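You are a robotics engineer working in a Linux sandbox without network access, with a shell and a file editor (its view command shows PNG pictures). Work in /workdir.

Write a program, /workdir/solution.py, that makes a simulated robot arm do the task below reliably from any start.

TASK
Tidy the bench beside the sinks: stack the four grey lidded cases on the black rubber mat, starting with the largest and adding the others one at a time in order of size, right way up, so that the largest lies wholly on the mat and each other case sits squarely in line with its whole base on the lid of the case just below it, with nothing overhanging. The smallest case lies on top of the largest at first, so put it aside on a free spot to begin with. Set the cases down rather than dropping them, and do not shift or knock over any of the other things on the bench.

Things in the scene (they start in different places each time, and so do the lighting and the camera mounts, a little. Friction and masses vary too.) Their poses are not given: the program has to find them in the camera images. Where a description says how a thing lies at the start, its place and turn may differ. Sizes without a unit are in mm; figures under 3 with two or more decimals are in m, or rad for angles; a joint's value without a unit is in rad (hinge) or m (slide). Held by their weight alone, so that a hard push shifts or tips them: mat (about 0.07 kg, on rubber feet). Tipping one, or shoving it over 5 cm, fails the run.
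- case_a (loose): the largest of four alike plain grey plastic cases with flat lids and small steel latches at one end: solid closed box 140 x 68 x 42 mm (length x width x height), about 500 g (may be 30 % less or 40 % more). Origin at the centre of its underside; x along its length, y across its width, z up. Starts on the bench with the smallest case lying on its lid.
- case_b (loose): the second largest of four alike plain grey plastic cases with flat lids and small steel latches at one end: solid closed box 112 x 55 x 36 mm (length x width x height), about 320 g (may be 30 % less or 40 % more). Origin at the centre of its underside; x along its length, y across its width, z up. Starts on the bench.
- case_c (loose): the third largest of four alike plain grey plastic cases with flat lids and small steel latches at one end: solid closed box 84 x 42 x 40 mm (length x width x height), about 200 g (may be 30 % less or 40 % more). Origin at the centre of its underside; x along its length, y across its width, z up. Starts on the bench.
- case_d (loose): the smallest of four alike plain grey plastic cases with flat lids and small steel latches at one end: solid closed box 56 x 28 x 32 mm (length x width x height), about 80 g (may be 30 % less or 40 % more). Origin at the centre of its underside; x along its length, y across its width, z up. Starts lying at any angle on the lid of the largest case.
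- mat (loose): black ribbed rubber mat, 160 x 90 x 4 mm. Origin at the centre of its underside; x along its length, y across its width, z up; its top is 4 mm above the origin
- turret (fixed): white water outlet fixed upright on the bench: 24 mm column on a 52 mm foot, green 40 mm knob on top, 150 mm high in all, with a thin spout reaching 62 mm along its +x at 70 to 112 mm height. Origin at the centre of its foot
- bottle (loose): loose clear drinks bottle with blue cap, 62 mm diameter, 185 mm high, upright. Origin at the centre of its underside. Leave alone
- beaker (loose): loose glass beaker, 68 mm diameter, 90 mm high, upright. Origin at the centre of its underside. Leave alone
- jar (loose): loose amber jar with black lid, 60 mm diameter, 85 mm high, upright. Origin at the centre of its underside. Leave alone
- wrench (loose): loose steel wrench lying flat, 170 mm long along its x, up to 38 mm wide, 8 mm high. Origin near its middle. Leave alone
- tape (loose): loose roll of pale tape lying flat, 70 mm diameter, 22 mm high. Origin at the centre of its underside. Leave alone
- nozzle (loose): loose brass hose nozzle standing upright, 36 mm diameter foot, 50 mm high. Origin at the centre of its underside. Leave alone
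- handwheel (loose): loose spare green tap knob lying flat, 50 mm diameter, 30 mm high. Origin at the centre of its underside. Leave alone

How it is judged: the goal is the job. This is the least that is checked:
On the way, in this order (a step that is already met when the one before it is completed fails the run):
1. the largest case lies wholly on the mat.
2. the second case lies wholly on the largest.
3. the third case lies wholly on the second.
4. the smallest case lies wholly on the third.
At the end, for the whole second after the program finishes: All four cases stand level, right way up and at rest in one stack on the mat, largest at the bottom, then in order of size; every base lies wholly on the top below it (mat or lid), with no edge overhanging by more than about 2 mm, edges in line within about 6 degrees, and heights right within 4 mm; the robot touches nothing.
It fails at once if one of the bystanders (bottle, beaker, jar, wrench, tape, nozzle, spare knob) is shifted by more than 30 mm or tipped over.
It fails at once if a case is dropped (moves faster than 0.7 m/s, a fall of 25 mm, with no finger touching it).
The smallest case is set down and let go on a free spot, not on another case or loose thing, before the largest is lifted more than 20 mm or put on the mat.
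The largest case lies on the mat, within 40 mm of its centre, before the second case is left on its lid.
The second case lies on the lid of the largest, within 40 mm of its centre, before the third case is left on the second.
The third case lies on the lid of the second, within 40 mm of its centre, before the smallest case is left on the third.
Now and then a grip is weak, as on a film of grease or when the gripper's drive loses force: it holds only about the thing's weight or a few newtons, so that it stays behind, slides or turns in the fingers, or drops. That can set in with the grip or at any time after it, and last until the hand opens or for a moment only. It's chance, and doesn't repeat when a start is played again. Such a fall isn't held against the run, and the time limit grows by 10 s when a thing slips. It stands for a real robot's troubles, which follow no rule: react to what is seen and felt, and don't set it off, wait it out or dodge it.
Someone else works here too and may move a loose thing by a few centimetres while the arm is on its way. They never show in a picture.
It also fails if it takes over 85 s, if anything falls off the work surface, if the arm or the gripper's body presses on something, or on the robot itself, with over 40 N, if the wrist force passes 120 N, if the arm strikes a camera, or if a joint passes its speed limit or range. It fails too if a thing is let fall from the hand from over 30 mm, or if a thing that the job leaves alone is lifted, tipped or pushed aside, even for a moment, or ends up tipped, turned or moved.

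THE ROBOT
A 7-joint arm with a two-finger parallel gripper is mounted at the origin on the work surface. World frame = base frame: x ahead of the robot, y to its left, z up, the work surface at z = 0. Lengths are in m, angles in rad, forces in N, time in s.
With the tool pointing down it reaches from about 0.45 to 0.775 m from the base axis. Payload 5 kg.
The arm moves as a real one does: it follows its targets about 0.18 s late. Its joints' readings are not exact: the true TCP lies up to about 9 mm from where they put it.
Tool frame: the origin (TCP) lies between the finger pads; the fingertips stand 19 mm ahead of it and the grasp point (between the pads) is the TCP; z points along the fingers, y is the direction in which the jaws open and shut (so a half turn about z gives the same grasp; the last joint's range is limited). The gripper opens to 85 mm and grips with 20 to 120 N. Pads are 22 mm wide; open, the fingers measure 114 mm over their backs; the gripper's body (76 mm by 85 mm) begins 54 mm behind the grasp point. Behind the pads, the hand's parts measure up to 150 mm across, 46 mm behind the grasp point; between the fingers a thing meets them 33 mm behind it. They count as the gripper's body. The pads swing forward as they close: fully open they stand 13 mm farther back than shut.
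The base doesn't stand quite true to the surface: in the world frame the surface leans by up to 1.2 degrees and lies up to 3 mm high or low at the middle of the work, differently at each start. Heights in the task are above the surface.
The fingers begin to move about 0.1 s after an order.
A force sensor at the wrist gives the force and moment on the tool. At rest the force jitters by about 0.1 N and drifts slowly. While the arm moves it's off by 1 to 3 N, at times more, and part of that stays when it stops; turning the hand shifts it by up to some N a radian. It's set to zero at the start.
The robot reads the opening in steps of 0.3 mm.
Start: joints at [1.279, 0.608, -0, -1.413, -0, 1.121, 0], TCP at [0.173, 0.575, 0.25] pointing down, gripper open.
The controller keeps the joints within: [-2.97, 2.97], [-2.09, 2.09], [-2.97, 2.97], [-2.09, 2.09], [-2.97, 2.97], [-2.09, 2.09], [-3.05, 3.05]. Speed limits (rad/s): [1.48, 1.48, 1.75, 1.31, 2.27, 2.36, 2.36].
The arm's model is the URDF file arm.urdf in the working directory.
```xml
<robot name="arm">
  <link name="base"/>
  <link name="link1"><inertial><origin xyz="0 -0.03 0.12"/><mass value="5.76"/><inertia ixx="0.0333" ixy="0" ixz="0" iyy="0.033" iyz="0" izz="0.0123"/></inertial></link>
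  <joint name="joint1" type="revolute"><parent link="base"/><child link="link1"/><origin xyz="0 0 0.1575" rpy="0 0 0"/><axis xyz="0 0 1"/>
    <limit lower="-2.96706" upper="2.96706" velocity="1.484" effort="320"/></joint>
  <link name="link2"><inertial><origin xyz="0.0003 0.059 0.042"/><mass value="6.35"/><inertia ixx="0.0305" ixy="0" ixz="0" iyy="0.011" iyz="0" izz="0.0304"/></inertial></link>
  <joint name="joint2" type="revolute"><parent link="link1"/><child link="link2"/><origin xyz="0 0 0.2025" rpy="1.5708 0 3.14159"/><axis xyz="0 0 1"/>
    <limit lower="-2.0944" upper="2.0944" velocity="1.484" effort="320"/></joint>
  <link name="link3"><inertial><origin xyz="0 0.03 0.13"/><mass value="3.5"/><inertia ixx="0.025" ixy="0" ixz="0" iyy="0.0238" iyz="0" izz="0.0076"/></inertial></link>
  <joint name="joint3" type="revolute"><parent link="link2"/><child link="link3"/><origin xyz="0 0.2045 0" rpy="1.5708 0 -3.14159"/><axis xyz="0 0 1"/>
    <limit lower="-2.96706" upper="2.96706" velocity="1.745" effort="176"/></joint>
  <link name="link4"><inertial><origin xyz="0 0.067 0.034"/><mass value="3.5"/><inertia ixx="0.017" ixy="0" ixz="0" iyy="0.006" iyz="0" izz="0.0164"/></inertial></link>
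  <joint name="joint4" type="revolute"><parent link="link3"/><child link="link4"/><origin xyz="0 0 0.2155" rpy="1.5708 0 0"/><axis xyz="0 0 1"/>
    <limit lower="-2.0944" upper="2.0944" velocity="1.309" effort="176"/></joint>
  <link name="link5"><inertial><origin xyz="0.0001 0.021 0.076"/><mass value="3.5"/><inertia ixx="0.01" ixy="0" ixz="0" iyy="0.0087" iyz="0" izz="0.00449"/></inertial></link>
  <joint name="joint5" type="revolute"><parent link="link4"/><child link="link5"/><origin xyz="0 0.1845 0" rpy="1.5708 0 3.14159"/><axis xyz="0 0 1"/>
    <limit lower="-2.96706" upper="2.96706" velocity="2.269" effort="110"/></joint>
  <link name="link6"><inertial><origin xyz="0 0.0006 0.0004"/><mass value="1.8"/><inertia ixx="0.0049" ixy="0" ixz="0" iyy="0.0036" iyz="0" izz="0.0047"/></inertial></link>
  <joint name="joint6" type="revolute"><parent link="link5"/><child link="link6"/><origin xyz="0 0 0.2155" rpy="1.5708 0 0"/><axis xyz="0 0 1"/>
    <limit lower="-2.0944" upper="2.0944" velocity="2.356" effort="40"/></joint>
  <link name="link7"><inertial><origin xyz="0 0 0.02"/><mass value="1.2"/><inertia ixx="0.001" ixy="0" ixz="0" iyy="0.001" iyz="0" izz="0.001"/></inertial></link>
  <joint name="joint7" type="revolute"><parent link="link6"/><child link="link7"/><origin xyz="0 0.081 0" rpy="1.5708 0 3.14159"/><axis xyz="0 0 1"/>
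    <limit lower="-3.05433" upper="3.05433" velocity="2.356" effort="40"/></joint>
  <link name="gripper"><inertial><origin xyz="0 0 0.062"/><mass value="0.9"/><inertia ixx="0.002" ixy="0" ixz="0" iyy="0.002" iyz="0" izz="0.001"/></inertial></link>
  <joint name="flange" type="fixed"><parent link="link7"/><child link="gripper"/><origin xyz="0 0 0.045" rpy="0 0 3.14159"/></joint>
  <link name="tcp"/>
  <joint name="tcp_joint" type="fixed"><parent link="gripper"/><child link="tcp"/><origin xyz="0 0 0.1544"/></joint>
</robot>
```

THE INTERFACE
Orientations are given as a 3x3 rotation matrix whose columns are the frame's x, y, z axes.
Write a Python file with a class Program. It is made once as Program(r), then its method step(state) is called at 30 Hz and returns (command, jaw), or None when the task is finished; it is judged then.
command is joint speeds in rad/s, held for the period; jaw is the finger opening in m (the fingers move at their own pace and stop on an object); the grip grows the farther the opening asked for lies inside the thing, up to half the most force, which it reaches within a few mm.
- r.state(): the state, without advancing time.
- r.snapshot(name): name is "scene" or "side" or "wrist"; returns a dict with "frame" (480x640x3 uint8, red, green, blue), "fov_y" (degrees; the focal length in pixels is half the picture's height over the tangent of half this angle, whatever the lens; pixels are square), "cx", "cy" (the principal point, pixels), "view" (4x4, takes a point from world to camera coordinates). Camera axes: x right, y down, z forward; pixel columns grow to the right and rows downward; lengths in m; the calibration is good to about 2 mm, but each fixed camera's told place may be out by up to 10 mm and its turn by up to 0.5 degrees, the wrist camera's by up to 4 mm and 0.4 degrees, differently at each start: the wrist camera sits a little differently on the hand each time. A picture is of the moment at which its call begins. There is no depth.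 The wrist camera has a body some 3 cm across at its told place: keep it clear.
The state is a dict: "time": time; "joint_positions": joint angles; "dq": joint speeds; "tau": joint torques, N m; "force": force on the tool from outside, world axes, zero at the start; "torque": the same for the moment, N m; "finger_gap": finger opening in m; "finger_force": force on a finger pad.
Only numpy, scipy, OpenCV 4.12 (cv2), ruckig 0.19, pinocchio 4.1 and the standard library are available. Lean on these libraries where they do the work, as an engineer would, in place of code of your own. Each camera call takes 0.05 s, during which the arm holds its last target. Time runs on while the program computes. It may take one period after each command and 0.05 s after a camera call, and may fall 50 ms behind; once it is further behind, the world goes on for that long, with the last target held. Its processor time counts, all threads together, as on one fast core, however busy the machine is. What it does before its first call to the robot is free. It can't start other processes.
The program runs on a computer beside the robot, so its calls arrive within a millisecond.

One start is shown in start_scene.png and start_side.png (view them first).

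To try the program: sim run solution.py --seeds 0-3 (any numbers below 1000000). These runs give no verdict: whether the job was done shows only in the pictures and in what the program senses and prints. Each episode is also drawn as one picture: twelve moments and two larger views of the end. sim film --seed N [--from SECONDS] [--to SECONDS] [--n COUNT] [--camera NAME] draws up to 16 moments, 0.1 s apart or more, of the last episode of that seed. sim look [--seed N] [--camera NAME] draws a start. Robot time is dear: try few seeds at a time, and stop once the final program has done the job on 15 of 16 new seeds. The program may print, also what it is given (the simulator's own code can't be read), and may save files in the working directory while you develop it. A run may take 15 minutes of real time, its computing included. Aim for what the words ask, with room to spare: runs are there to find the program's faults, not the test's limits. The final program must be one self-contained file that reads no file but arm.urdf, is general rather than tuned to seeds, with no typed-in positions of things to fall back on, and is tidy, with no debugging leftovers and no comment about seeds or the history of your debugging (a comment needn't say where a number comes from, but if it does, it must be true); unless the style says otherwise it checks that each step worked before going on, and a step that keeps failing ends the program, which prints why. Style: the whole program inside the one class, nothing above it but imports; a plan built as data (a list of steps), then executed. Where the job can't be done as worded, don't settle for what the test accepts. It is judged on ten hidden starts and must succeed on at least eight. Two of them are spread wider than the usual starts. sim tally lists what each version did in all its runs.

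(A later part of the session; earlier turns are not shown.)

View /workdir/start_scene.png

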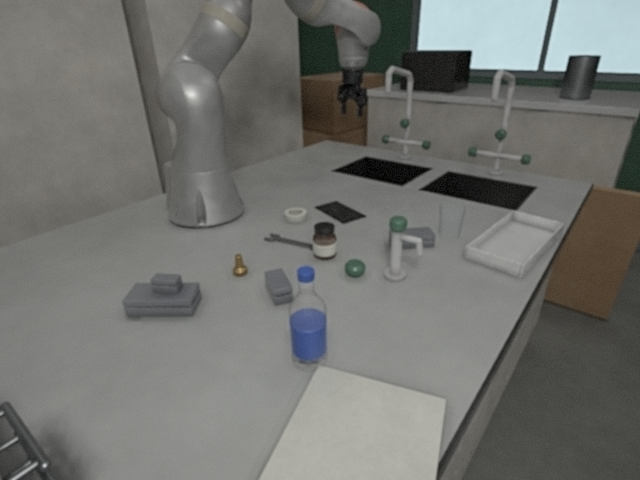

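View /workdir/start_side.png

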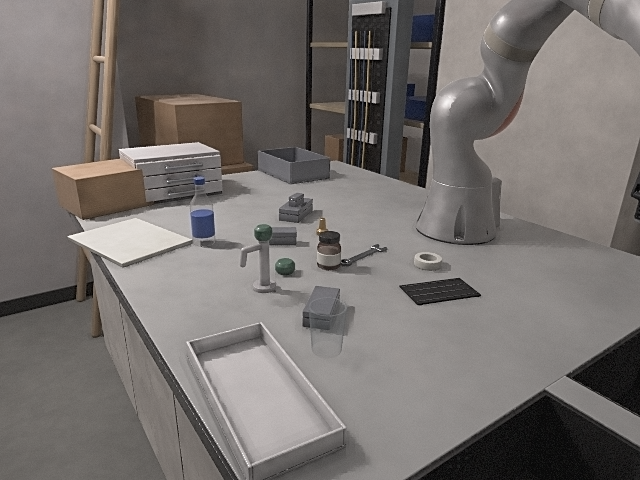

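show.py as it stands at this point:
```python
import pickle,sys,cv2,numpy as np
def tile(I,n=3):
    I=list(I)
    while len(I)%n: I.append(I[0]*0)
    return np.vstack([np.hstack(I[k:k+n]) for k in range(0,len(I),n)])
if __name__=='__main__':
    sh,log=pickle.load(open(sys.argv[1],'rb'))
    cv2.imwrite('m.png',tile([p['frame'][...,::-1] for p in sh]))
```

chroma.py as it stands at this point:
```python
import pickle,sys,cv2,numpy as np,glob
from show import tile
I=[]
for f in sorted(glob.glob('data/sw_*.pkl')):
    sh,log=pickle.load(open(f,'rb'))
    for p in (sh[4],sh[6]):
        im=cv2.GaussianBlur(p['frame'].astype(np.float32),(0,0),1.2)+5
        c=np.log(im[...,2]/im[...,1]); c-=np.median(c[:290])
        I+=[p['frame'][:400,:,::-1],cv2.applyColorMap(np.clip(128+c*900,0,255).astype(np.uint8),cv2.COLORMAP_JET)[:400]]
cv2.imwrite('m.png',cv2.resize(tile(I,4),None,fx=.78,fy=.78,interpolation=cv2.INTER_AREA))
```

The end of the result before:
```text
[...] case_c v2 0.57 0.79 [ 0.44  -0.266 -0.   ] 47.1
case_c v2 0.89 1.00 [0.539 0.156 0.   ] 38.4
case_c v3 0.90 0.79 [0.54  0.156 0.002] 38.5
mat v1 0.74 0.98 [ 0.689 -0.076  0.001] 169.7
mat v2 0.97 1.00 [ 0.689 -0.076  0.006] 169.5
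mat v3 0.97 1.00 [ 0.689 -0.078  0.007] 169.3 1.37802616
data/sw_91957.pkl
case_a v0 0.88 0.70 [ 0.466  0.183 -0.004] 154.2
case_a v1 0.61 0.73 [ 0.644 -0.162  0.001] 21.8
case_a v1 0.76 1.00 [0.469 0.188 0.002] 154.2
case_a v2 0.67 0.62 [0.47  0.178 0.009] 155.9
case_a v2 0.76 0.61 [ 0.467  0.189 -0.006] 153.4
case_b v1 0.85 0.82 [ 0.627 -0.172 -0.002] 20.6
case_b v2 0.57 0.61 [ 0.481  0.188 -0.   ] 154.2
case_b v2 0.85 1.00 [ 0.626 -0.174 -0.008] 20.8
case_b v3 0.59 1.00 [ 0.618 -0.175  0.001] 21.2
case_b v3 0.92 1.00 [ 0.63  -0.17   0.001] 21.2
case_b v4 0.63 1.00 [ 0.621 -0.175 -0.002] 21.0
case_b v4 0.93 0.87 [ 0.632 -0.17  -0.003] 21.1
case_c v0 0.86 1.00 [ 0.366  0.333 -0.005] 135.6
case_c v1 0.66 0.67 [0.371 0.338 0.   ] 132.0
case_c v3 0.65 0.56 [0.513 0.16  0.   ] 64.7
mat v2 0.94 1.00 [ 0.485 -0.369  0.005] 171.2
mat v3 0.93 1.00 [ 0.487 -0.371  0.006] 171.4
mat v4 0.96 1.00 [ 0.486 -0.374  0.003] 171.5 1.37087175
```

```bash
cd /workdir; cat > parts/head.py <<'E'
import itertools

import cv2
import numpy as np
import pinocchio as pin
import ruckig
from scipy.interpolate import CubicSpline


class Program:
    """Stacks four cases on a mat, largest first, guided by the wrist camera and the wrist force.

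    The pose of a thing is a 4x4 matrix at the centre of its top face. A station of the hand is
    (radius, bearing, height, twist, pitch): the TCP in cylinder coordinates, the hand's turn away
    from the outward direction, and its tilt about the jaw axis. Methods that take time are
    generators of joint speeds, one set per control period.
    """

    class Setback(Exception):
        """A step did not work; the message says why."""

    SIZE = {"mat": (0.160, 0.090, 0.004),
            "case_a": (0.140, 0.068, 0.042),
            "case_b": (0.112, 0.055, 0.036),
            "case_c": (0.084, 0.042, 0.040),
            "case_d": (0.056, 0.028, 0.032)}
    TALL = {"turret": (0.026, 0.150), "bottle": (0.031, 0.185)}     # radius, height
    CLUTTER_HEIGHT = 0.09       # the tallest of the other bystanders
    HEADROOM = 0.035            # kept over whatever the hand or its load crosses

    PERIOD = 1 / 30
    TRIES = 4
    OPEN = 0.085
    TIP_HEIGHT = 0.011          # of the fingertips over the base of a gripped case
    JOINT_SPEED = 0.85 * np.array([1.48, 1.48, 1.75, 1.31, 2.27, 2.36, 2.36])
    JOINT_ACCELERATION = np.array([4.0, 4.0, 4.0, 4.0, 6.0, 6.0, 7.0])
    FREE, LADEN, NEAR, CREEP = (0.7, 2.2), (0.5, 1.2), (0.16, 0.9), (0.014, 0.3)    # m/s, m/s^2
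    BLEND = 7                   # periods by which the legs of a path overlap

    GOOD_FIT = 0.5
    LYING = np.array([0.02, 0.02, 0.008, 0.002, 0.002, 0.2])        # slack of a fit, m and rad
    STACKED = np.array([0.02, 0.02, 0.0005, 0.002, 0.002, 0.2])
    GRIPPED = np.array([0.02, 0.01, 0.008, 0.002, 0.05, 0.02])

    def __init__(self, r):
        self.robot = r
        self.model = pin.buildModelFromUrdf("arm.urdf")
        self.data = self.model.createData()
        self.tcp = self.model.getFrameId("tcp")
        cv2.setNumThreads(1)
        self.line_finder = cv2.createLineSegmentDetector(cv2.LSD_REFINE_STD, 0.8, 0.6, 1.0)
        self.wires = {name: self.wireframe(name) for name in self.SIZE}
        self.cells = np.stack(np.meshgrid(np.arange(0.1, 0.95, 0.004), np.arange(-0.8, 0.8, 0.004), 0.0), -1)[:, :, 0]

        self.poses = {}                 # last known pose of the mat and each case
        self.rests_on = {"case_d": "case_a"}
        self.towers = {}                # places of the tall bystanders
        self.bench = np.zeros(3)        # plane coefficients, see bench_height
        self.room = None                # distance from each cell to the nearest thing
        self.camera_fix = np.eye(4)     # correction of the camera's told mount, in the tool frame
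        self.held = None                # name of the case in the hand
        self.grip = None                # its pose in the tool frame
        self.jaw = self.OPEN
        self.state = r.state()
        self.joints = np.array(self.state["joint_positions"], float)    # the controller's target
        self.script = self.execute(self.make_plan())

    def step(self, state):
        self.state = state
        speeds = next(self.script, None)
        if speeds is None:
            return None
        self.joints = self.joints + speeds * self.PERIOD
        return speeds, self.jaw

    # ------------------------------------------------------------------ plan

    def make_plan(self):
        """The job as a list of (action, arguments)."""
        levels = sorted(self.SIZE, key=self.SIZE.get, reverse=True)
        plan = [(self.survey, ()), (self.put_aside, (levels[-1],))]
        plan += [(self.stack, (upper, lower)) for lower, upper in zip(levels, levels[1:])]
        return plan

    def execute(self, plan):
        for action, arguments in plan:
            title = " ".join((action.__name__, *arguments))
            for _ in range(self.TRIES):
                try:
                    yield from action(*arguments)
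                    break
                except self.Setback as setback:
                    print(f"{self.state['time']:.1f} s, {title}: {setback}")
            else:
                print(f"Giving up: '{title}' failed {self.TRIES} times.")
                return
        print("All four cases are stacked on the mat.")

    def survey(self):
        """Sweep the wrist camera over the bench and map the things, the tall bystanders and the free room."""
        fixed = [self.robot.snapshot(name) for name in ("scene", "side")]
        shots = yield from self.sweep()
        self.poses = {}
        for name, (_, _, height) in self.SIZE.items():
            below = self.rests_on.get(name)
            if below:
                expected, radius = self.on_top(name, below), self.SIZE[below][0] / 2
            else:
                expected, radius = self.level_pose((0, 0, height)), 0.9
            pose = self.vote(shots, name, expected, radius, below)[1]
            if pose is None:
                raise self.Setback(f"cannot find {name}")
            self.poses[name] = pose
        self.fit_bench()
        self.map_room(shots)
        self.map_towers(shots + [self.develop(picture) for picture in fixed])

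    def put_aside(self, name):
        """Move a case to a free spot on the bench."""
        if self.held is None:
            yield from self.pick(name)
        spot = self.free_spot(name)
        yaw = np.arctan2(spot[1], spot[0]) + np.clip(self.station()[3], -1.5, 1.5)
        goal = self.level_pose((*spot, self.bench_height(spot) + self.SIZE[name][2]), yaw)
        yield from self.travel(self.station_for(goal, self.grip, 0.015))
        yield from self.set_down(None)
        self.poses[name] = self.find((yield from self.look()), name, 0.03)

    def stack(self, name, below):
        """Put a case squarely on the middle of the thing below, and check how it ended up."""
        if self.held is None:
            yield from self.pick(name)
        yield from self.line_up(name, below)
        yield from self.set_down(below)
        self.poses[name] = self.find((yield from self.look()), name, 0.05)
        offset = np.linalg.inv(self.poses[below]) @ self.poses[name]
        extent = abs(offset[:2, 3]) + abs(offset[:2, :2]) @ self.SIZE[name][:2] / 2
        margin = (np.array(self.SIZE[below][:2]) / 2 - extent).min()
        if margin < 0.002 or abs(offset[0, 1]) > np.radians(3.5):
            raise self.Setback(f"it does not sit squarely (margin {1000 * margin:.1f} mm)")

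    # ------------------------------------------------------------------ handling

    def sweep(self):
        """Shots from above along the arc that the arm can reach, starting at the nearer end."""
        shots = []
        for bearing in np.linspace(0.85, -0.8, 5)[::1 if self.station()[1] > 0 else -1]:
            yield from self.travel(np.array([0.54, bearing, 0.34, 0, 0]))
            shots.append((yield from self.look(0.008)))
        return shots

    def pick(self, name):
        """Look at a case from close by and grip it across its middle."""
        _, width, height = self.SIZE[name]
        grip = np.diag([1.0, -1, -1, 1])
        grip[2, 3] = self.TIP_HEIGHT + self.fingertip_lead(width) - height
        self.jaw = self.OPEN
        for _ in range(self.TRIES):
            aim = self.poses[name] = self.better_way_round(self.poses[name], grip)
            yield from self.travel(self.station_for(aim, grip, 0.10))
            try:
                self.poses[name] = self.find((yield from self.look()), name, 0.09)
            except self.Setback:
                yield from self.search(name)
                continue
            if self.distance(aim, self.poses[name]) < 0.015 and aim[:3, 0] @ self.poses[name][:3, 0] > 0.98:
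                break
        else:
            raise self.Setback(f"cannot get a steady sight of {name}")
        self.jaw = min(self.OPEN, width + 0.024)
        path = [self.station_for(self.poses[name], grip, lift) for lift in (0.05, 0)]
        if (yield from self.move(path, self.NEAR, self.pressing(15))):
            yield from self.ease_off()
            yield from self.rise(0.08)
            raise self.Setback("the fingers met something on the way down")
        yield from self.settle(0.012)
        yield from self.work_jaw(width - 0.02)
        if abs(self.state["finger_gap"] - width) > 0.003:
            gap = self.state["finger_gap"]
            yield from self.work_jaw(min(self.OPEN, width + 0.024))
            yield from self.rise(0.08)
            raise self.Setback(f"the jaws stopped at {1000 * gap:.0f} mm, which is not its width")
        self.held, self.grip = name, grip
        self.rests_on.pop(name, None)

    def search(self, name):
        """Find a case that is not where it was: from higher up, and failing that all over the bench."""
        station = self.station()
        station[[0, 2]] = np.clip(station[0], 0.42, 0.72), 0.30
        yield from self.travel(station)
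        if not self.identify([(yield from self.look())], name) and not self.identify((yield from self.sweep()), name):
            raise self.Setback(f"cannot find {name}")

    def line_up(self, name, below):
        """Bring the held case to just over the thing below, measuring both in the same pictures."""
        self.poses[below] = self.better_way_round(self.poses[below], self.grip @ self.level_pose((0, 0, -self.SIZE[name][2])))
        station = self.station_for(self.on_top(name, below) @ self.level_pose((-0.07, 0, 0)), self.grip, 0)
        station[0] = np.clip(station[0], 0.42, 0.76)
        station[2] = self.safe_height(station, self.station_for(self.on_top(name, below), self.grip, 0))
        yield from self.travel(station)
        self.poses[below] = self.find((yield from self.look()), below, 0.09)
        for _ in range(self.TRIES):
            aim = self.poses[below]
            yield from self.travel(self.station_for(self.on_top(name, below), self.grip, 0.02))
            self.poses[below] = self.find((yield from self.look()), below, 0.06)
            if self.distance(aim, self.poses[below]) < 0.008:
                break
        else:
            raise self.Setback(f"cannot get a steady sight of {below}")
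        yield from self.move([self.station_for(self.on_top(name, below), self.grip, 0.006)], self.NEAR)

    def set_down(self, below):
        """Lower the held case until it is felt to rest on something, let go and draw back."""
        yield from self.settle(0.004)
        if not (yield from self.move([self.station() - (0, 0, 0.035, 0, 0)], self.CREEP, self.pressing(4))):
            raise self.Setback("felt nothing under the case")
        yield from self.ease_off()
        name = self.let_go()
        self.rests_on[name] = below
        yield from self.work_jaw(min(self.OPEN, self.SIZE[name][1] + 0.02))
        yield from self.rise(0.09)

    def let_go(self):
        """Note that the held case is out of the hand, where the hand now is."""
        name, self.held = self.held, None
        pose = self.tool_pose(self.state["joint_positions"]) @ self.grip
        self.poses[name] = self.level_pose(pose[:3, 3], self.yaw_of(pose))
        return name

    def check_grip(self):
        if self.held and self.state["finger_gap"] < self.SIZE[self.held][1] - 0.006:
            pose = self.poses[self.let_go()]
            pose[2, 3] = self.bench_height(pose[:2, 3]) + 0.04
            raise self.Setback("the case slipped out of the fingers")

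    def work_jaw(self, opening):
        """Order a finger opening and wait until the fingers have got there or come to a stop."""
        self.jaw, gaps = opening, []
        while len(gaps) < 45 and (len(gaps) < 8 or np.ptp(gaps[-4:]) > 0.0004):
            yield np.zeros(7)
            gaps.append(self.state["finger_gap"])
            if abs(gaps[-1] - opening) < 0.004:
                return

    def pressing(self, limit):
        """A test of whether the upward force on the tool has grown by more than limit since now."""
        start = self.state["force"][2]
        return lambda: self.state["force"][2] - start > limit

    # ------------------------------------------------------------------ motion

    def tool_pose(self, joints):
        pin.framesForwardKinematics(self.model, self.data, np.asarray(joints))
        return self.data.oMf[self.tcp].homogeneous

    def station(self, tool=None):
        """The station of a tool pose, by default of the present target."""
        tool = self.tool_pose(self.joints) if tool is None else tool
        x, y, z = tool[:3, 3]
        bearing = np.arctan2(y, x)
        twist = (np.arctan2(tool[0, 1], -tool[1, 1]) - bearing + np.pi) % (2 * np.pi) - np.pi
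        return np.array([np.hypot(x, y), bearing, z, twist, np.arcsin(tool[2, 0])])

    def station_for(self, pose, grip, lift):
        """The station at which a case with this grip is lift above the given pose."""
        return self.station(pose @ np.linalg.inv(grip)) + (0, 0, lift, 0, 0)

    def station_pose(self, station):
        radius, bearing, z, twist, pitch = station
        tool = self.level_pose((radius * np.cos(bearing), radius * np.sin(bearing), z))
        tool[:3, :3] = pin.rpy.rpyToMatrix(np.pi, -pitch, bearing + twist)
        return tool

    def solve_joints(self, station, joints):
        """Inverse kinematics near the given joints, with the redundant third joint left alone."""
        goal = self.station_pose(station)
        for _ in range(30):
            tool = self.tool_pose(joints)
            error = np.r_[goal[:3, 3] - tool[:3, 3], pin.log3(goal[:3, :3] @ tool[:3, :3].T)]
            if abs(error).max() < 1e-5 and (abs(joints) < self.model.upperPositionLimit - 0.02).all():
                return joints
            jacobian = pin.computeFrameJacobian(self.model, self.data, joints, self.tcp, pin.LOCAL_WORLD_ALIGNED)
            jacobian[:, 2] = 0
            joints = joints + np.clip(np.linalg.lstsq(jacobian, error, rcond=None)[0], -0.4, 0.4)
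        raise self.Setback(f"the point {goal[:3, 3].round(3)} is out of reach")

    def leg_speeds(self, start, goal, joints, pace):
        """Joint speeds, period by period, from one station to another within all limits."""
        shares, knots = np.linspace(0, 1, 9), [joints]
        stations = start + shares[:, None] * (goal - start)
        for station in stations[1:]:
            knots.append(self.solve_joints(station, knots[-1]))
        curve = CubicSpline(shares, knots)
        slope = abs(curve(shares, 1)).max(0) + 1e-6
        length = np.linalg.norm((goal - start)[:3] * (1, stations[:, 0].max(), 1)) + 1e-4
        order = ruckig.InputParameter(1)
        order.current_position, order.target_position = [0.0], [1.0]
        order.max_velocity = [min(pace[0] / length, *(self.JOINT_SPEED / slope))]
        order.max_acceleration = [min(pace[1] / length, *(self.JOINT_ACCELERATION / slope))]
        order.max_jerk = [20 * order.max_acceleration[0]]
        profile = ruckig.Trajectory(1)
        ruckig.Ruckig(1).calculate(order, profile)
        times = np.minimum(np.arange(0, profile.duration + self.PERIOD, self.PERIOD), profile.duration)
        return np.diff(curve([profile.at_time(t)[0][0] for t in times]), axis=0) / self.PERIOD

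    def move(self, stations, pace, stop=None):
        """Pass through stations with rounded corners. Returns whether the test stop cut it short."""
        start, joints, speeds, overlap = self.station(), self.joints, np.zeros((0, 7)), 0
        for goal in stations:
            leg = self.leg_speeds(start, goal, joints, pace)
            overlap = min(overlap, len(leg) // 2)
            speeds = np.vstack([speeds, np.zeros((len(leg) - overlap, 7))])
            speeds[-len(leg):] += leg
            start, joints, overlap = goal, joints + leg.sum(0) * self.PERIOD, min(self.BLEND, len(leg) // 2)
        owed = np.zeros(7)
        for speed in itertools.chain(speeds, itertools.repeat(None)):
            if speed is None and abs(owed).max() < 1e-9:
                return False
            self.check_grip()
            if stop and stop():
                return True
            owed = owed if speed is None else owed + speed
            command = owed / max(1, (abs(owed) / (1.05 * self.JOINT_SPEED)).max())
            owed = owed - command
            yield command

    def travel(self, goal):
        """Go to a station: straight if it is near, otherwise up, across and down."""
        start = self.station()
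        path = [goal]
        if self.distance(self.station_pose(start), self.station_pose(goal)) > 0.015 or abs(goal - start)[3] > 0.2:
            height = self.safe_height(start, goal)
            over_start, over_goal = start.copy(), goal.copy()
            over_start[2] = over_goal[2] = height
            path = [over_start] * int(start[2] < height - 0.005) + [over_goal] * int(goal[2] < height - 0.005) + path
        yield from self.move(path, self.LADEN if self.held else self.FREE)

    def rise(self, lift):
        yield from self.move([self.station() + (0, 0, lift, 0, 0)], self.FREE)

    def settle(self, tolerance):
        """Wait until the joints have caught up with their targets."""
        for _ in range(30):
            self.check_grip()
            if abs(self.state["joint_positions"] - self.joints).max() < tolerance:
                return
            yield np.zeros(7)

    def ease_off(self):
        """After a contact, take the target back to where the lagging arm is."""
        lead = self.joints - self.state["joint_positions"]
        periods = int(np.ceil((abs(lead) / self.JOINT_SPEED).max() / self.PERIOD))
        for _ in range(periods):
            yield -lead / (periods * self.PERIOD)

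    def safe_height(self, start, goal):
        """TCP height at which the hand and its load clear everything between two stations."""
        radius, bearing = np.linspace(start, goal, 30)[:, :2].T
        track = np.c_[radius * np.cos(bearing), radius * np.sin(bearing)]
        tops = [(place, self.bench_height(place) + self.TALL[name][1]) for name, place in self.towers.items()]
        tops += [(pose[:2, 3], pose[2, 3]) for name, pose in self.poses.items() if name != self.held]
        top = max([self.bench_height(track).max() + self.CLUTTER_HEIGHT]
                  + [z for place, z in tops if np.linalg.norm(track - place, axis=1).min() < 0.16])
        hang = self.grip[2, 3] + self.SIZE[self.held][2] if self.held else self.fingertip_lead(self.jaw)
        return top + hang + self.HEADROOM

    def better_way_round(self, pose, grip):
        """A pose or its half turn: whichever keeps the camera off tall things and turns the wrist less."""
        twist_now = self.station()[3]

        def cost(option):
            tool = option @ np.linalg.inv(grip)
            radius, _, _, twist, _ = self.station(tool)
            camera = (tool @ self.camera_mount)[:2, 3]
            gaps = [np.linalg.norm(camera - place) - self.TALL[name][0] for name, place in self.towers.items()]
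            crowding = max(0, 0.06 - min(gaps, default=1))
            stretch = max(0, abs(radius - 0.07 * np.cos(twist) - 0.59) - 0.17) if self.held else 0
            return abs(twist - twist_now) + 0.5 * abs(twist) + 400 * crowding + 50 * stretch + 100 * (abs(twist) > 2.95)

        return min((pose, pose @ self.level_pose((0, 0, 0), np.pi)), key=cost)

    # ------------------------------------------------------------------ knowledge of the bench

    def look(self, tolerance=0.004):
        """Take a wrist shot at rest, with the hand and its load masked, and update the grip from it."""
        yield from self.settle(tolerance)
        state = self.robot.state()
        picture = self.robot.snapshot("wrist")
        tool = self.tool_pose(state["joint_positions"])
        self.camera_mount = self.camera_fix @ np.linalg.inv(picture["view"] @ tool)
        shot = self.develop({**picture, "view": np.linalg.inv(tool @ self.camera_mount)})
        self.mask_hand(shot, tool, state["finger_gap"])
        if self.held:
            self.measure_grip(shot, tool)
        return shot

    def measure_grip(self, shot, tool):
        """See how the held case sits in the fingers, where it may have slid or turned."""
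        fits = [self.fit(shot, self.held, tool @ self.grip @ self.level_pose((0, y, 0)), self.GRIPPED)
                for y in (0, -0.0025, 0.0025, -0.005, 0.005)]
        pose, score, _ = max(fits, key=lambda fit: fit[1])
        if score > self.GOOD_FIT:
            self.grip = np.linalg.inv(tool) @ pose
        self.mask_case(shot, self.held, tool @ self.grip)

    def find(self, shot, name, radius):
        """The pose of a thing seen within radius of its last known place, turned the same way round."""
        last, below = self.poses[name], self.rests_on.get(name)
        slack = self.STACKED if below and "mat" in self.rests_on.values() else self.LYING
        sightings = self.detect(shot, name, last, radius, slack, 0.15 if self.held else 0.5, below is None)
        if not sightings:
            raise self.Setback(f"cannot see {name} where it should be")
        pose = sightings[0][1]
        return self.level_pose(pose[:3, 3], self.yaw_of(pose) + np.pi * (pose[:3, 0] @ last[:3, 0] < 0))

    def vote(self, shots, name, expected, radius, below):
        """The (weight, pose) of a thing on which the shots agree best; on the bench, clear of known things."""
        others = [] if below else [other for other in self.poses if other != name]
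        sightings = [(k, (score - self.GOOD_FIT) ** 2, pose) for k, shot in enumerate(shots)
                     for score, pose, _ in self.detect(shot, name, expected, radius, self.LYING, 0.55, below is None)
                     if not any(self.covers(other, pose) for other in others)
                     and (below is None or self.covers(below, pose))]
        best = 0, None
        for _, _, centre in sorted(sightings, key=lambda s: -s[1]):
            near = {k: (weight, pose[:3, 3]) for k, weight, pose in reversed(sightings)
                    if self.distance(pose, centre) < 0.012 and abs(pose[:3, 0] @ centre[:3, 0]) > 0.98}
            weights, places = zip(*near.values())
            if sum(weights) > best[0]:
                best = sum(weights), self.level_pose(np.average(places, 0, weights), self.yaw_of(centre))
        return best

    def identify(self, shots, name):
        """Look for a stray case on the bench and on top of the other things. Returns whether it was found."""
        place = self.poses[name][:2, 3]
        lying = self.level_pose((*place, self.bench_height(place) + self.SIZE[name][2]))
        votes = {None: self.vote(shots, name, lying, 1.5, None)}
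        for below in self.poses.keys() - {name}:
            if self.distance(self.poses[below], lying) < 0.15:
                votes[below] = self.vote(shots, name, self.on_top(name, below), self.SIZE[below][0] / 2, below)
        below = max(votes, key=lambda key: votes[key][0])
        if votes[below][1] is None:
            return False
        self.poses[name], self.rests_on[name] = votes[below][1], below
        return True

    def fit_bench(self):
        """Fit the slightly leaning bench plane through the bases of the things that lie on it."""
        names = [name for name in self.poses if not self.rests_on.get(name)]
        bases = np.array([self.poses[name][:3, 3] - (0, 0, self.SIZE[name][2]) for name in names])
        middle = bases.mean(0)
        spread = bases - middle
        lean = np.linalg.solve(spread[:, :2].T @ spread[:, :2] + 0.08 * np.eye(2), spread[:, :2].T @ spread[:, 2])
        self.bench = np.r_[lean, middle[2] - lean @ middle[:2]]

    def bench_height(self, place):
        return place @ self.bench[:2] + self.bench[2]

    def map_room(self, shots):
        """For each cell, the distance to the nearest cell that does not look like bare bench."""
        seen = busy = 0
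        for shot in shots:
            edges = np.hypot(*(cv2.blur(shot[key][..., 0], (3, 3)) for key in ("du", "dv"))) > 0.008
            marked = edges | (np.linalg.norm(shot["tint"], axis=-1) > 0.025) | (shot["grey"] < 0.5)
            pixels = self.project(shot, self.cells)
            clear = self.sample(shot["clear"], pixels)
            seen, busy = seen + clear, busy + clear * self.sample(cv2.dilate(np.float32(marked), np.ones((5, 5))), pixels)
        bare = cv2.medianBlur(np.uint8((seen > 0.9) & (busy < 0.6 * seen)), 3)
        self.room = 0.004 * cv2.distanceTransform(bare, cv2.DIST_L2, 5)

    def map_towers(self, shots):
        """Place the turret by its green knob and the bottle by its blue cap and label."""
        marks = {"turret": (1, 0.12, (0.135,)), "bottle": (0, 0.2, (0.06, 0.09, 0.178))}    # tint, least, heights
        for name, (channel, least, heights) in marks.items():
            votes = 0
            for shot in shots:
                tint = shot["tint"]
                mask = (tint[..., channel] > least) & (tint[..., channel] > tint[..., 1 - channel])
                mask = cv2.blur(np.float32(mask), (15, 15))
                votes += sum(self.sample(mask, self.project(shot, self.cells + (0, 0, z))) for z in heights)
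            self.towers[name] = self.cells.reshape(-1, 3)[cv2.blur(votes, (7, 7)).argmax(), :2]

    def free_spot(self, name):
        """A roomy, comfortably reachable spot that is little out of the way from the case to the mat."""
        places = self.cells[..., :2]
        away = {other: np.linalg.norm(places - pose[:2, 3], axis=-1) for other, pose in self.poses.items()}
        room = np.minimum.reduce([self.room]
                                 + [away[other] - self.SIZE[other][0] / 2 for other in away]
                                 + [np.linalg.norm(places - place, axis=-1) - 0.07 for place in self.towers.values()])
        room[abs(np.linalg.norm(places, axis=-1) - 0.59) > 0.12] = 0
        best = (np.minimum(room, 0.11) - 0.05 * (2 * away[name] + away["mat"]) - (room < 0.055)).argmax()
        if room.flat[best] < 0.055:
            raise self.Setback("there is no free spot on the bench")
        return places.reshape(-1, 2)[best]

E
cat >> parts/geom.py <<'E'
    def on_top(self, name, below):
        """The pose of a case that sits squarely on the middle of another thing."""
        return self.poses[below] @ self.level_pose((0, 0, self.SIZE[name][2]))

    def covers(self, name, pose):
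        """Whether a pose's centre lies over or under a thing's top."""
        offset = (np.linalg.inv(self.poses[name]) @ pose)[:2, 3]
        return (2 * abs(offset) < self.SIZE[name][:2]).all()
E
cat parts/head.py parts/vision.py parts/geom.py > solution.py; rm -r parts t1.py t2.py chroma.py
cat > devtail.py <<'E'


import pickle, time
Base = Program
class Program(Base):
    def __init__(s, r):
        s.pics, s.ev, s.log = [], [], []
        class R:
            state = staticmethod(r.state)
            @staticmethod
            def snapshot(n):
                st = r.state(); p = r.snapshot(n); s.pics.append({**p, 'st': st, 'name': n, 'held': s.held, 'grip': s.grip, 'poses': dict(s.poses), 'rests': dict(s.rests_on)}); return p
        np.set_printoptions(precision=1, suppress=True, linewidth=200)
        super().__init__(R)
    def say(s, *a): s.ev.append(('txt', ' '.join(map(str, (f"{s.state['time']:.1f} #{len(s.pics)-1}",) + a))))
    def detect(s, shot, name, *a, **k):
        s.last = super().detect(shot, name, *a, **k); return s.last
    def find(s, shot, name, *a):
        try: p = super().find(shot, name, *a)
        except s.Setback: s.say('MISS', name); raise
        d = np.linalg.inv(s.poses[name]) @ p
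        s.ev.append(('box', len(s.pics)-1, name, p, np.packbits(shot['clear'] > 0)))
        s.say('find', name, f'{s.last[0][0]:.2f} vis {s.last[0][2]:.2f}', p[:3, 3]*1e3, 'd', d[:3, 3]*1e3, f'{np.degrees(s.yaw_of(d)):.1f}')
        return p
    def measure_grip(s, shot, tool):
        c = shot['clear'].copy(); r = super().measure_grip(shot, tool)
        s.ev.append(('box', len(s.pics)-1, s.held, tool @ s.grip, np.packbits(c > 0)))
        s.say('   grip', f"{s.fit({**shot,'clear':c},s.held,tool@s.grip,s.GRIPPED)[1]:.2f}", s.grip[:3, 3]*1e3, np.degrees(pin.log3(np.diag([1., -1, -1]) @ s.grip[:3, :3])), f"gap {s.state['finger_gap']*1e3:.1f} F {s.state['finger_force']:.0f}")
        return r
    def let_go(s):
        n = super().let_go(); s.say('letgo', n, s.poses[n][:3, 3]*1e3, f'bench {s.bench_height(s.poses[n][:2,3])*1e3:.1f}'); return n
    def survey(s):
        yield from super().survey()
        s.say({k: v[:3, 3]*1e3 for k, v in s.poses.items()}, {k: v*1e3 for k, v in s.towers.items()})
    def step(s, st):
        s.log.append((st, s.joints, s.jaw, s.held))
        try: o = super().step(st)
        except Exception:
            import traceback; print(traceback.format_exc()); o = None
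        if o is None or (st['time'] > 84 and not hasattr(s, 'saved')):
            s.saved = k = int(s.pics[0]['frame'].sum() % 100000); print('id', k)
            pickle.dump((s.pics, s.ev, s.log), open(f'data/run_{k}.pkl', 'wb'))
        return o
E
cat > t3.py <<'E'
import pickle,glob,time,numpy as np,cv2
from solution import Program
from show import tile
np.set_printoptions(precision=3,suppress=True,linewidth=200)
I=[]
for f in sorted(glob.glob('data/sw_*.pkl')):
    sh,log=pickle.load(open(f,'rb'))
    class R:
        state=lambda:sh[0]['st']; snapshot=lambda n:sh[n=='side']
    s=Program(R)
    def sweep():
        o=[]
        for p in sh[3:]:
            S=s.develop(p); s.mask_hand(S,s.tool_pose(p['st']['joint_positions']),.085); o.append(S)
        return o; yield
    s.sweep=sweep; t=time.process_time(); list(s.survey()); sp=s.free_spot('case_d')
    print(time.process_time()-t,{k:v[:3,3] for k,v in s.poses.items()},s.towers,s.bench,sp)
    S=s.develop(sh[1]); im=sh[1]['frame'][...,::-1].copy()
    for u in s.project(S,s.cells[s.room==0]).astype(int)[::3]: cv2.circle(im,tuple(map(int,u)),0,(0,0,255))
    for n,p in s.towers.items(): cv2.line(im,*[tuple(map(int,s.project(S,np.r_[p,z]))) for z in (0,s.TALL[n][1])],(0,255,255),2)
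    cv2.circle(im,tuple(map(int,s.project(S,np.r_[sp,0]))),5,(0,255,0),-1); I.append(im)
cv2.imwrite('m.png',tile(I))
E
python3 t3.py
```

View /workdir/m.png

```text
1.532383328 {'mat': array([ 0.561, -0.412,  0.01 ]), 'case_a': array([0.45 , 0.255, 0.04 ]), 'case_b': array([0.35 , 0.427, 0.035]), 'case_c': array([ 0.573, -0.168,  0.035]), 'case_d': array([0.474, 0.25 , 0.073])} {'turret': array([0.608, 0.044]), 'bottle': array([ 0.688, -0.316])} [-0.003 -0.005  0.002] [0.66 0.22]
1.308410747 {'mat': array([0.499, 0.219, 0.005]), 'case_a': array([0.451, 0.449, 0.041]), 'case_b': array([ 0.537, -0.203,  0.033]), 'case_c': array([ 0.461, -0.472,  0.037]), 'case_d': array([0.456, 0.451, 0.071])} {'turret': array([0.712, 0.084]), 'bottle': array([ 0.688, -0.304])} [ 0.001  0.003 -0.002] [0.276 0.388]
1.489665886 {'mat': array([0.396, 0.368, 0.007]), 'case_a': array([0.571, 0.18 , 0.04 ]), 'case_b': array([ 0.4  , -0.248,  0.036]), 'case_c': array([ 0.654, -0.15 ,  0.035]), 'case_d': array([0.58 , 0.175, 0.07 ])} {'turret': array([0.712, 0.056]), 'bottle': array([ 0.688, -0.332])} [-0.008  0.005  0.003] [0.592 0.356]
1.5127877840000004 {'mat': array([ 0.486, -0.077,  0.005]), 'case_a': array([0.55 , 0.314, 0.048]), 'case_b': array([0.667, 0.184, 0.041]), 'case_c': array([ 0.383, -0.288,  0.038]), 'case_d': array([0.552, 0.318, 0.078])} {'turret': array([0.66 , 0.076]), 'bottle': array([0.712, 0.276])} [0.004 0.009 0.   ] [0.332 0.336]
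1.4218991939999999 {'mat': array([ 0.689, -0.077,  0.01 ]), 'case_a': array([0.494, 0.304, 0.044]), 'case_b': array([ 0.426, -0.274,  0.037]), 'case_c': array([0.539, 0.153, 0.04 ]), 'case_d': array([0.513, 0.295, 0.075])} {'turret': array([0.616, 0.044]), 'bottle': array([ 0.668, -0.328])} [ 0.006 -0.001 -0.001] [0.524 0.476]
1.3941231519999988 {'mat': array([ 0.486, -0.371,  0.009]), 'case_a': array([0.467, 0.185, 0.039]), 'case_b': array([ 0.629, -0.171,  0.034]), 'case_c': array([0.367, 0.334, 0.036]), 'case_d': array([0.446, 0.193, 0.069])} {'turret': array([0.704, 0.   ]), 'bottle': array([ 0.68 , -0.304])} [-0.003 -0.009  0.001] [0.548 0.384]
```

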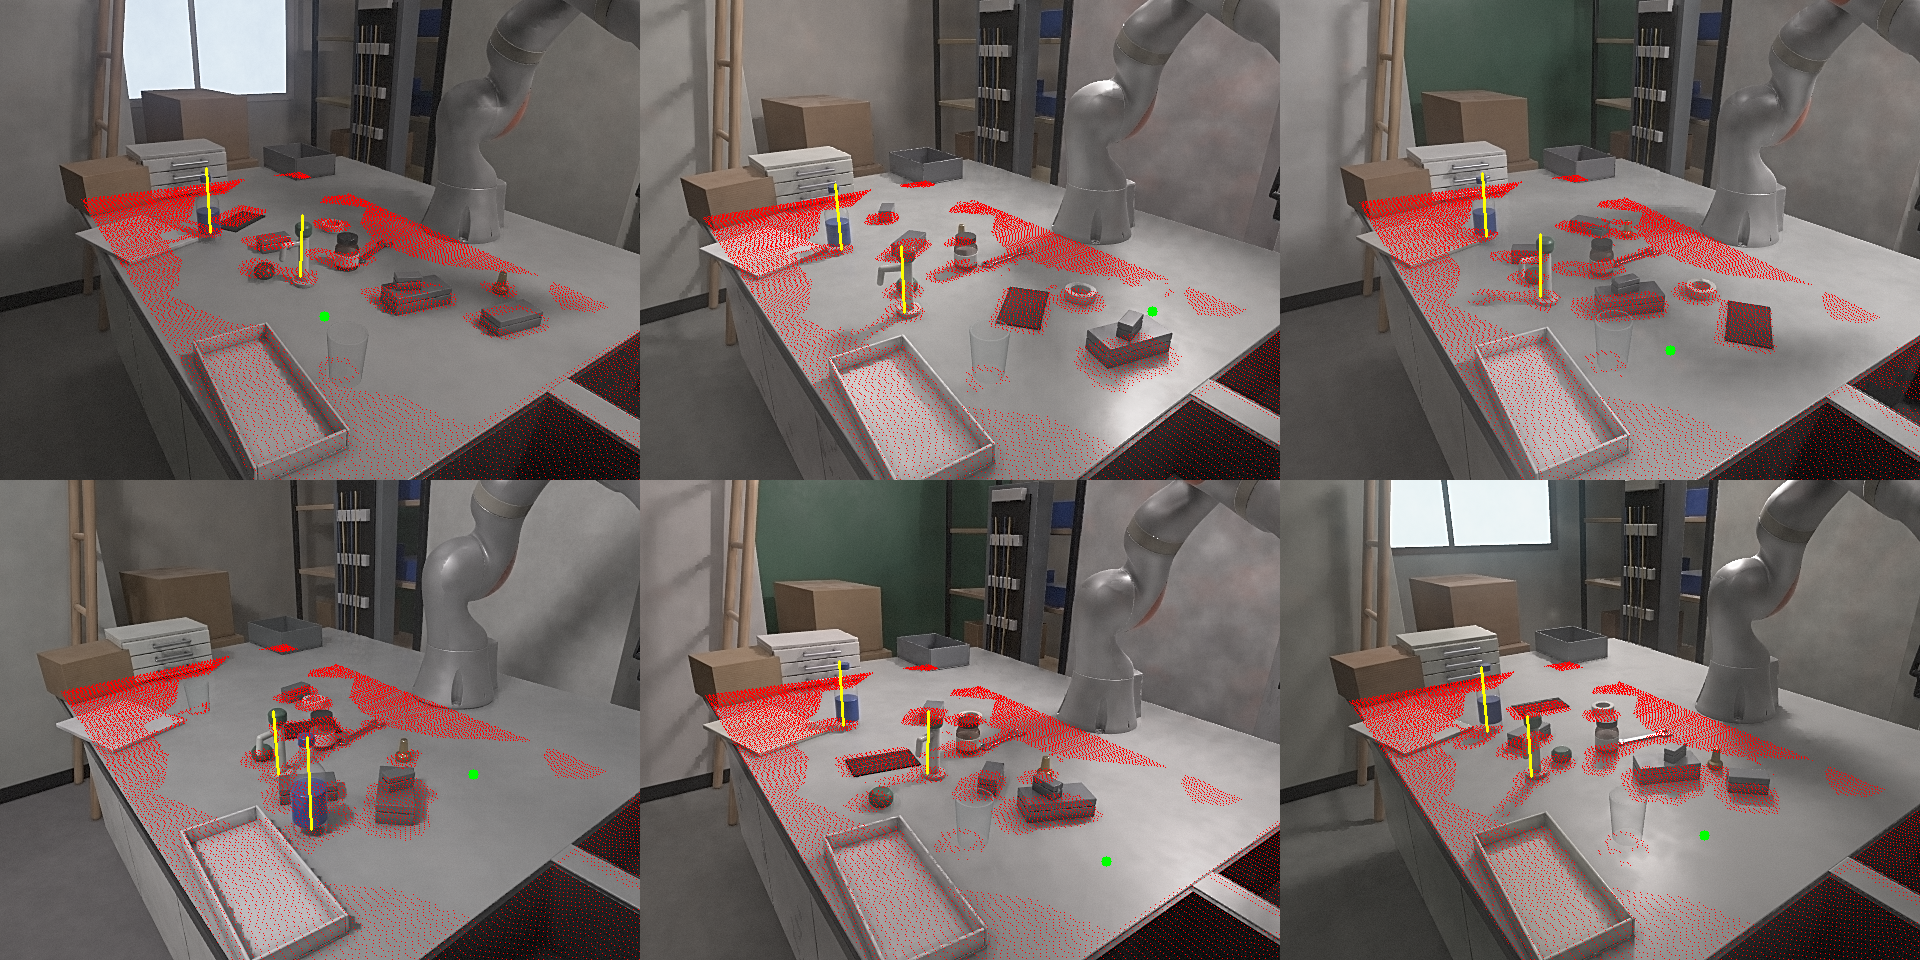

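```bash
cd /workdir; sed -i 's/))) > 0.008/))) > 0.005/; s/busy < 0.6 \* seen/busy < 0.45 * seen/' solution.py; python3 t3.py | sed 's/.*} //'; cat > go.sh <<'E'
cat solution.py devtail.py > dev.py; sim run dev.py --seeds $1 | grep -v drawn
E
cat > rep.py <<'E'
import pickle,sys,cv2,numpy as np
from solution import Program
from show import tile
pics,ev,log=pickle.load(open(f'data/run_{sys.argv[1]}.pkl','rb'))
class R: state=lambda:pics[0]['st']
s=Program(R); I=[p['frame'][...,::-1].copy() for p in pics]
for e in ev:
    if e[0]=='txt':
        if len(sys.argv)<4: print(e[1])
    else:
        _,k,n,T,c=e; S=s.develop(pics[k]); S['clear']=np.unpackbits(c).reshape(480,640).astype(np.float32)
        _,px,_,_,se=s.outline(S,n,T[None])
        for u in px[se].round().astype(int): cv2.circle(I[k],tuple(map(int,u)),1,(0,255,0) if n==pics[k]['held'] else (0,0,255),-1)
for k,i in enumerate(I): cv2.putText(i,str(k),(5,25),0,.9,(0,255,255),2)
if len(sys.argv)>2: cv2.imwrite('m.png',tile([I[k] for k in eval(sys.argv[2]) if k<len(I)]))
E
time sh go.sh 5
```

```text
[-0.003 -0.005  0.002] [0.604 0.372]
[ 0.001  0.003 -0.002] [0.6   0.356]
[-0.008  0.005  0.003] [0.592 0.368]
[0.004 0.009 0.   ] [0.328 0.34 ]
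[ 0.006 -0.001 -0.001] [0.524 0.476]
[-0.003 -0.009  0.001] [0.548 0.392]
seed 5: ran (32.94 s, 1.79 s of it while the program computed)
  peaks (forces smoothed over 0.04 s; joint_speed as a share of its limit): {'wrist_N': 36.16, 'joint_speed': 0.85}
  printed:
    10.6 s, put_aside case_d: the case slipped out of the fingers
    24.2 s, stack case_a mat: cannot see mat where it should be
    26.7 s, stack case_a mat: cannot see mat where it should be
    29.1 s, stack case_a mat: cannot see mat where it should be
    31.6 s, stack case_a mat: cannot see mat where it should be
    Giving up: 'stack case_a mat' failed 4 times.
    id 22958
1 run

real	0m44.363s
user	0m0.028s
sys	0m0.007s
```

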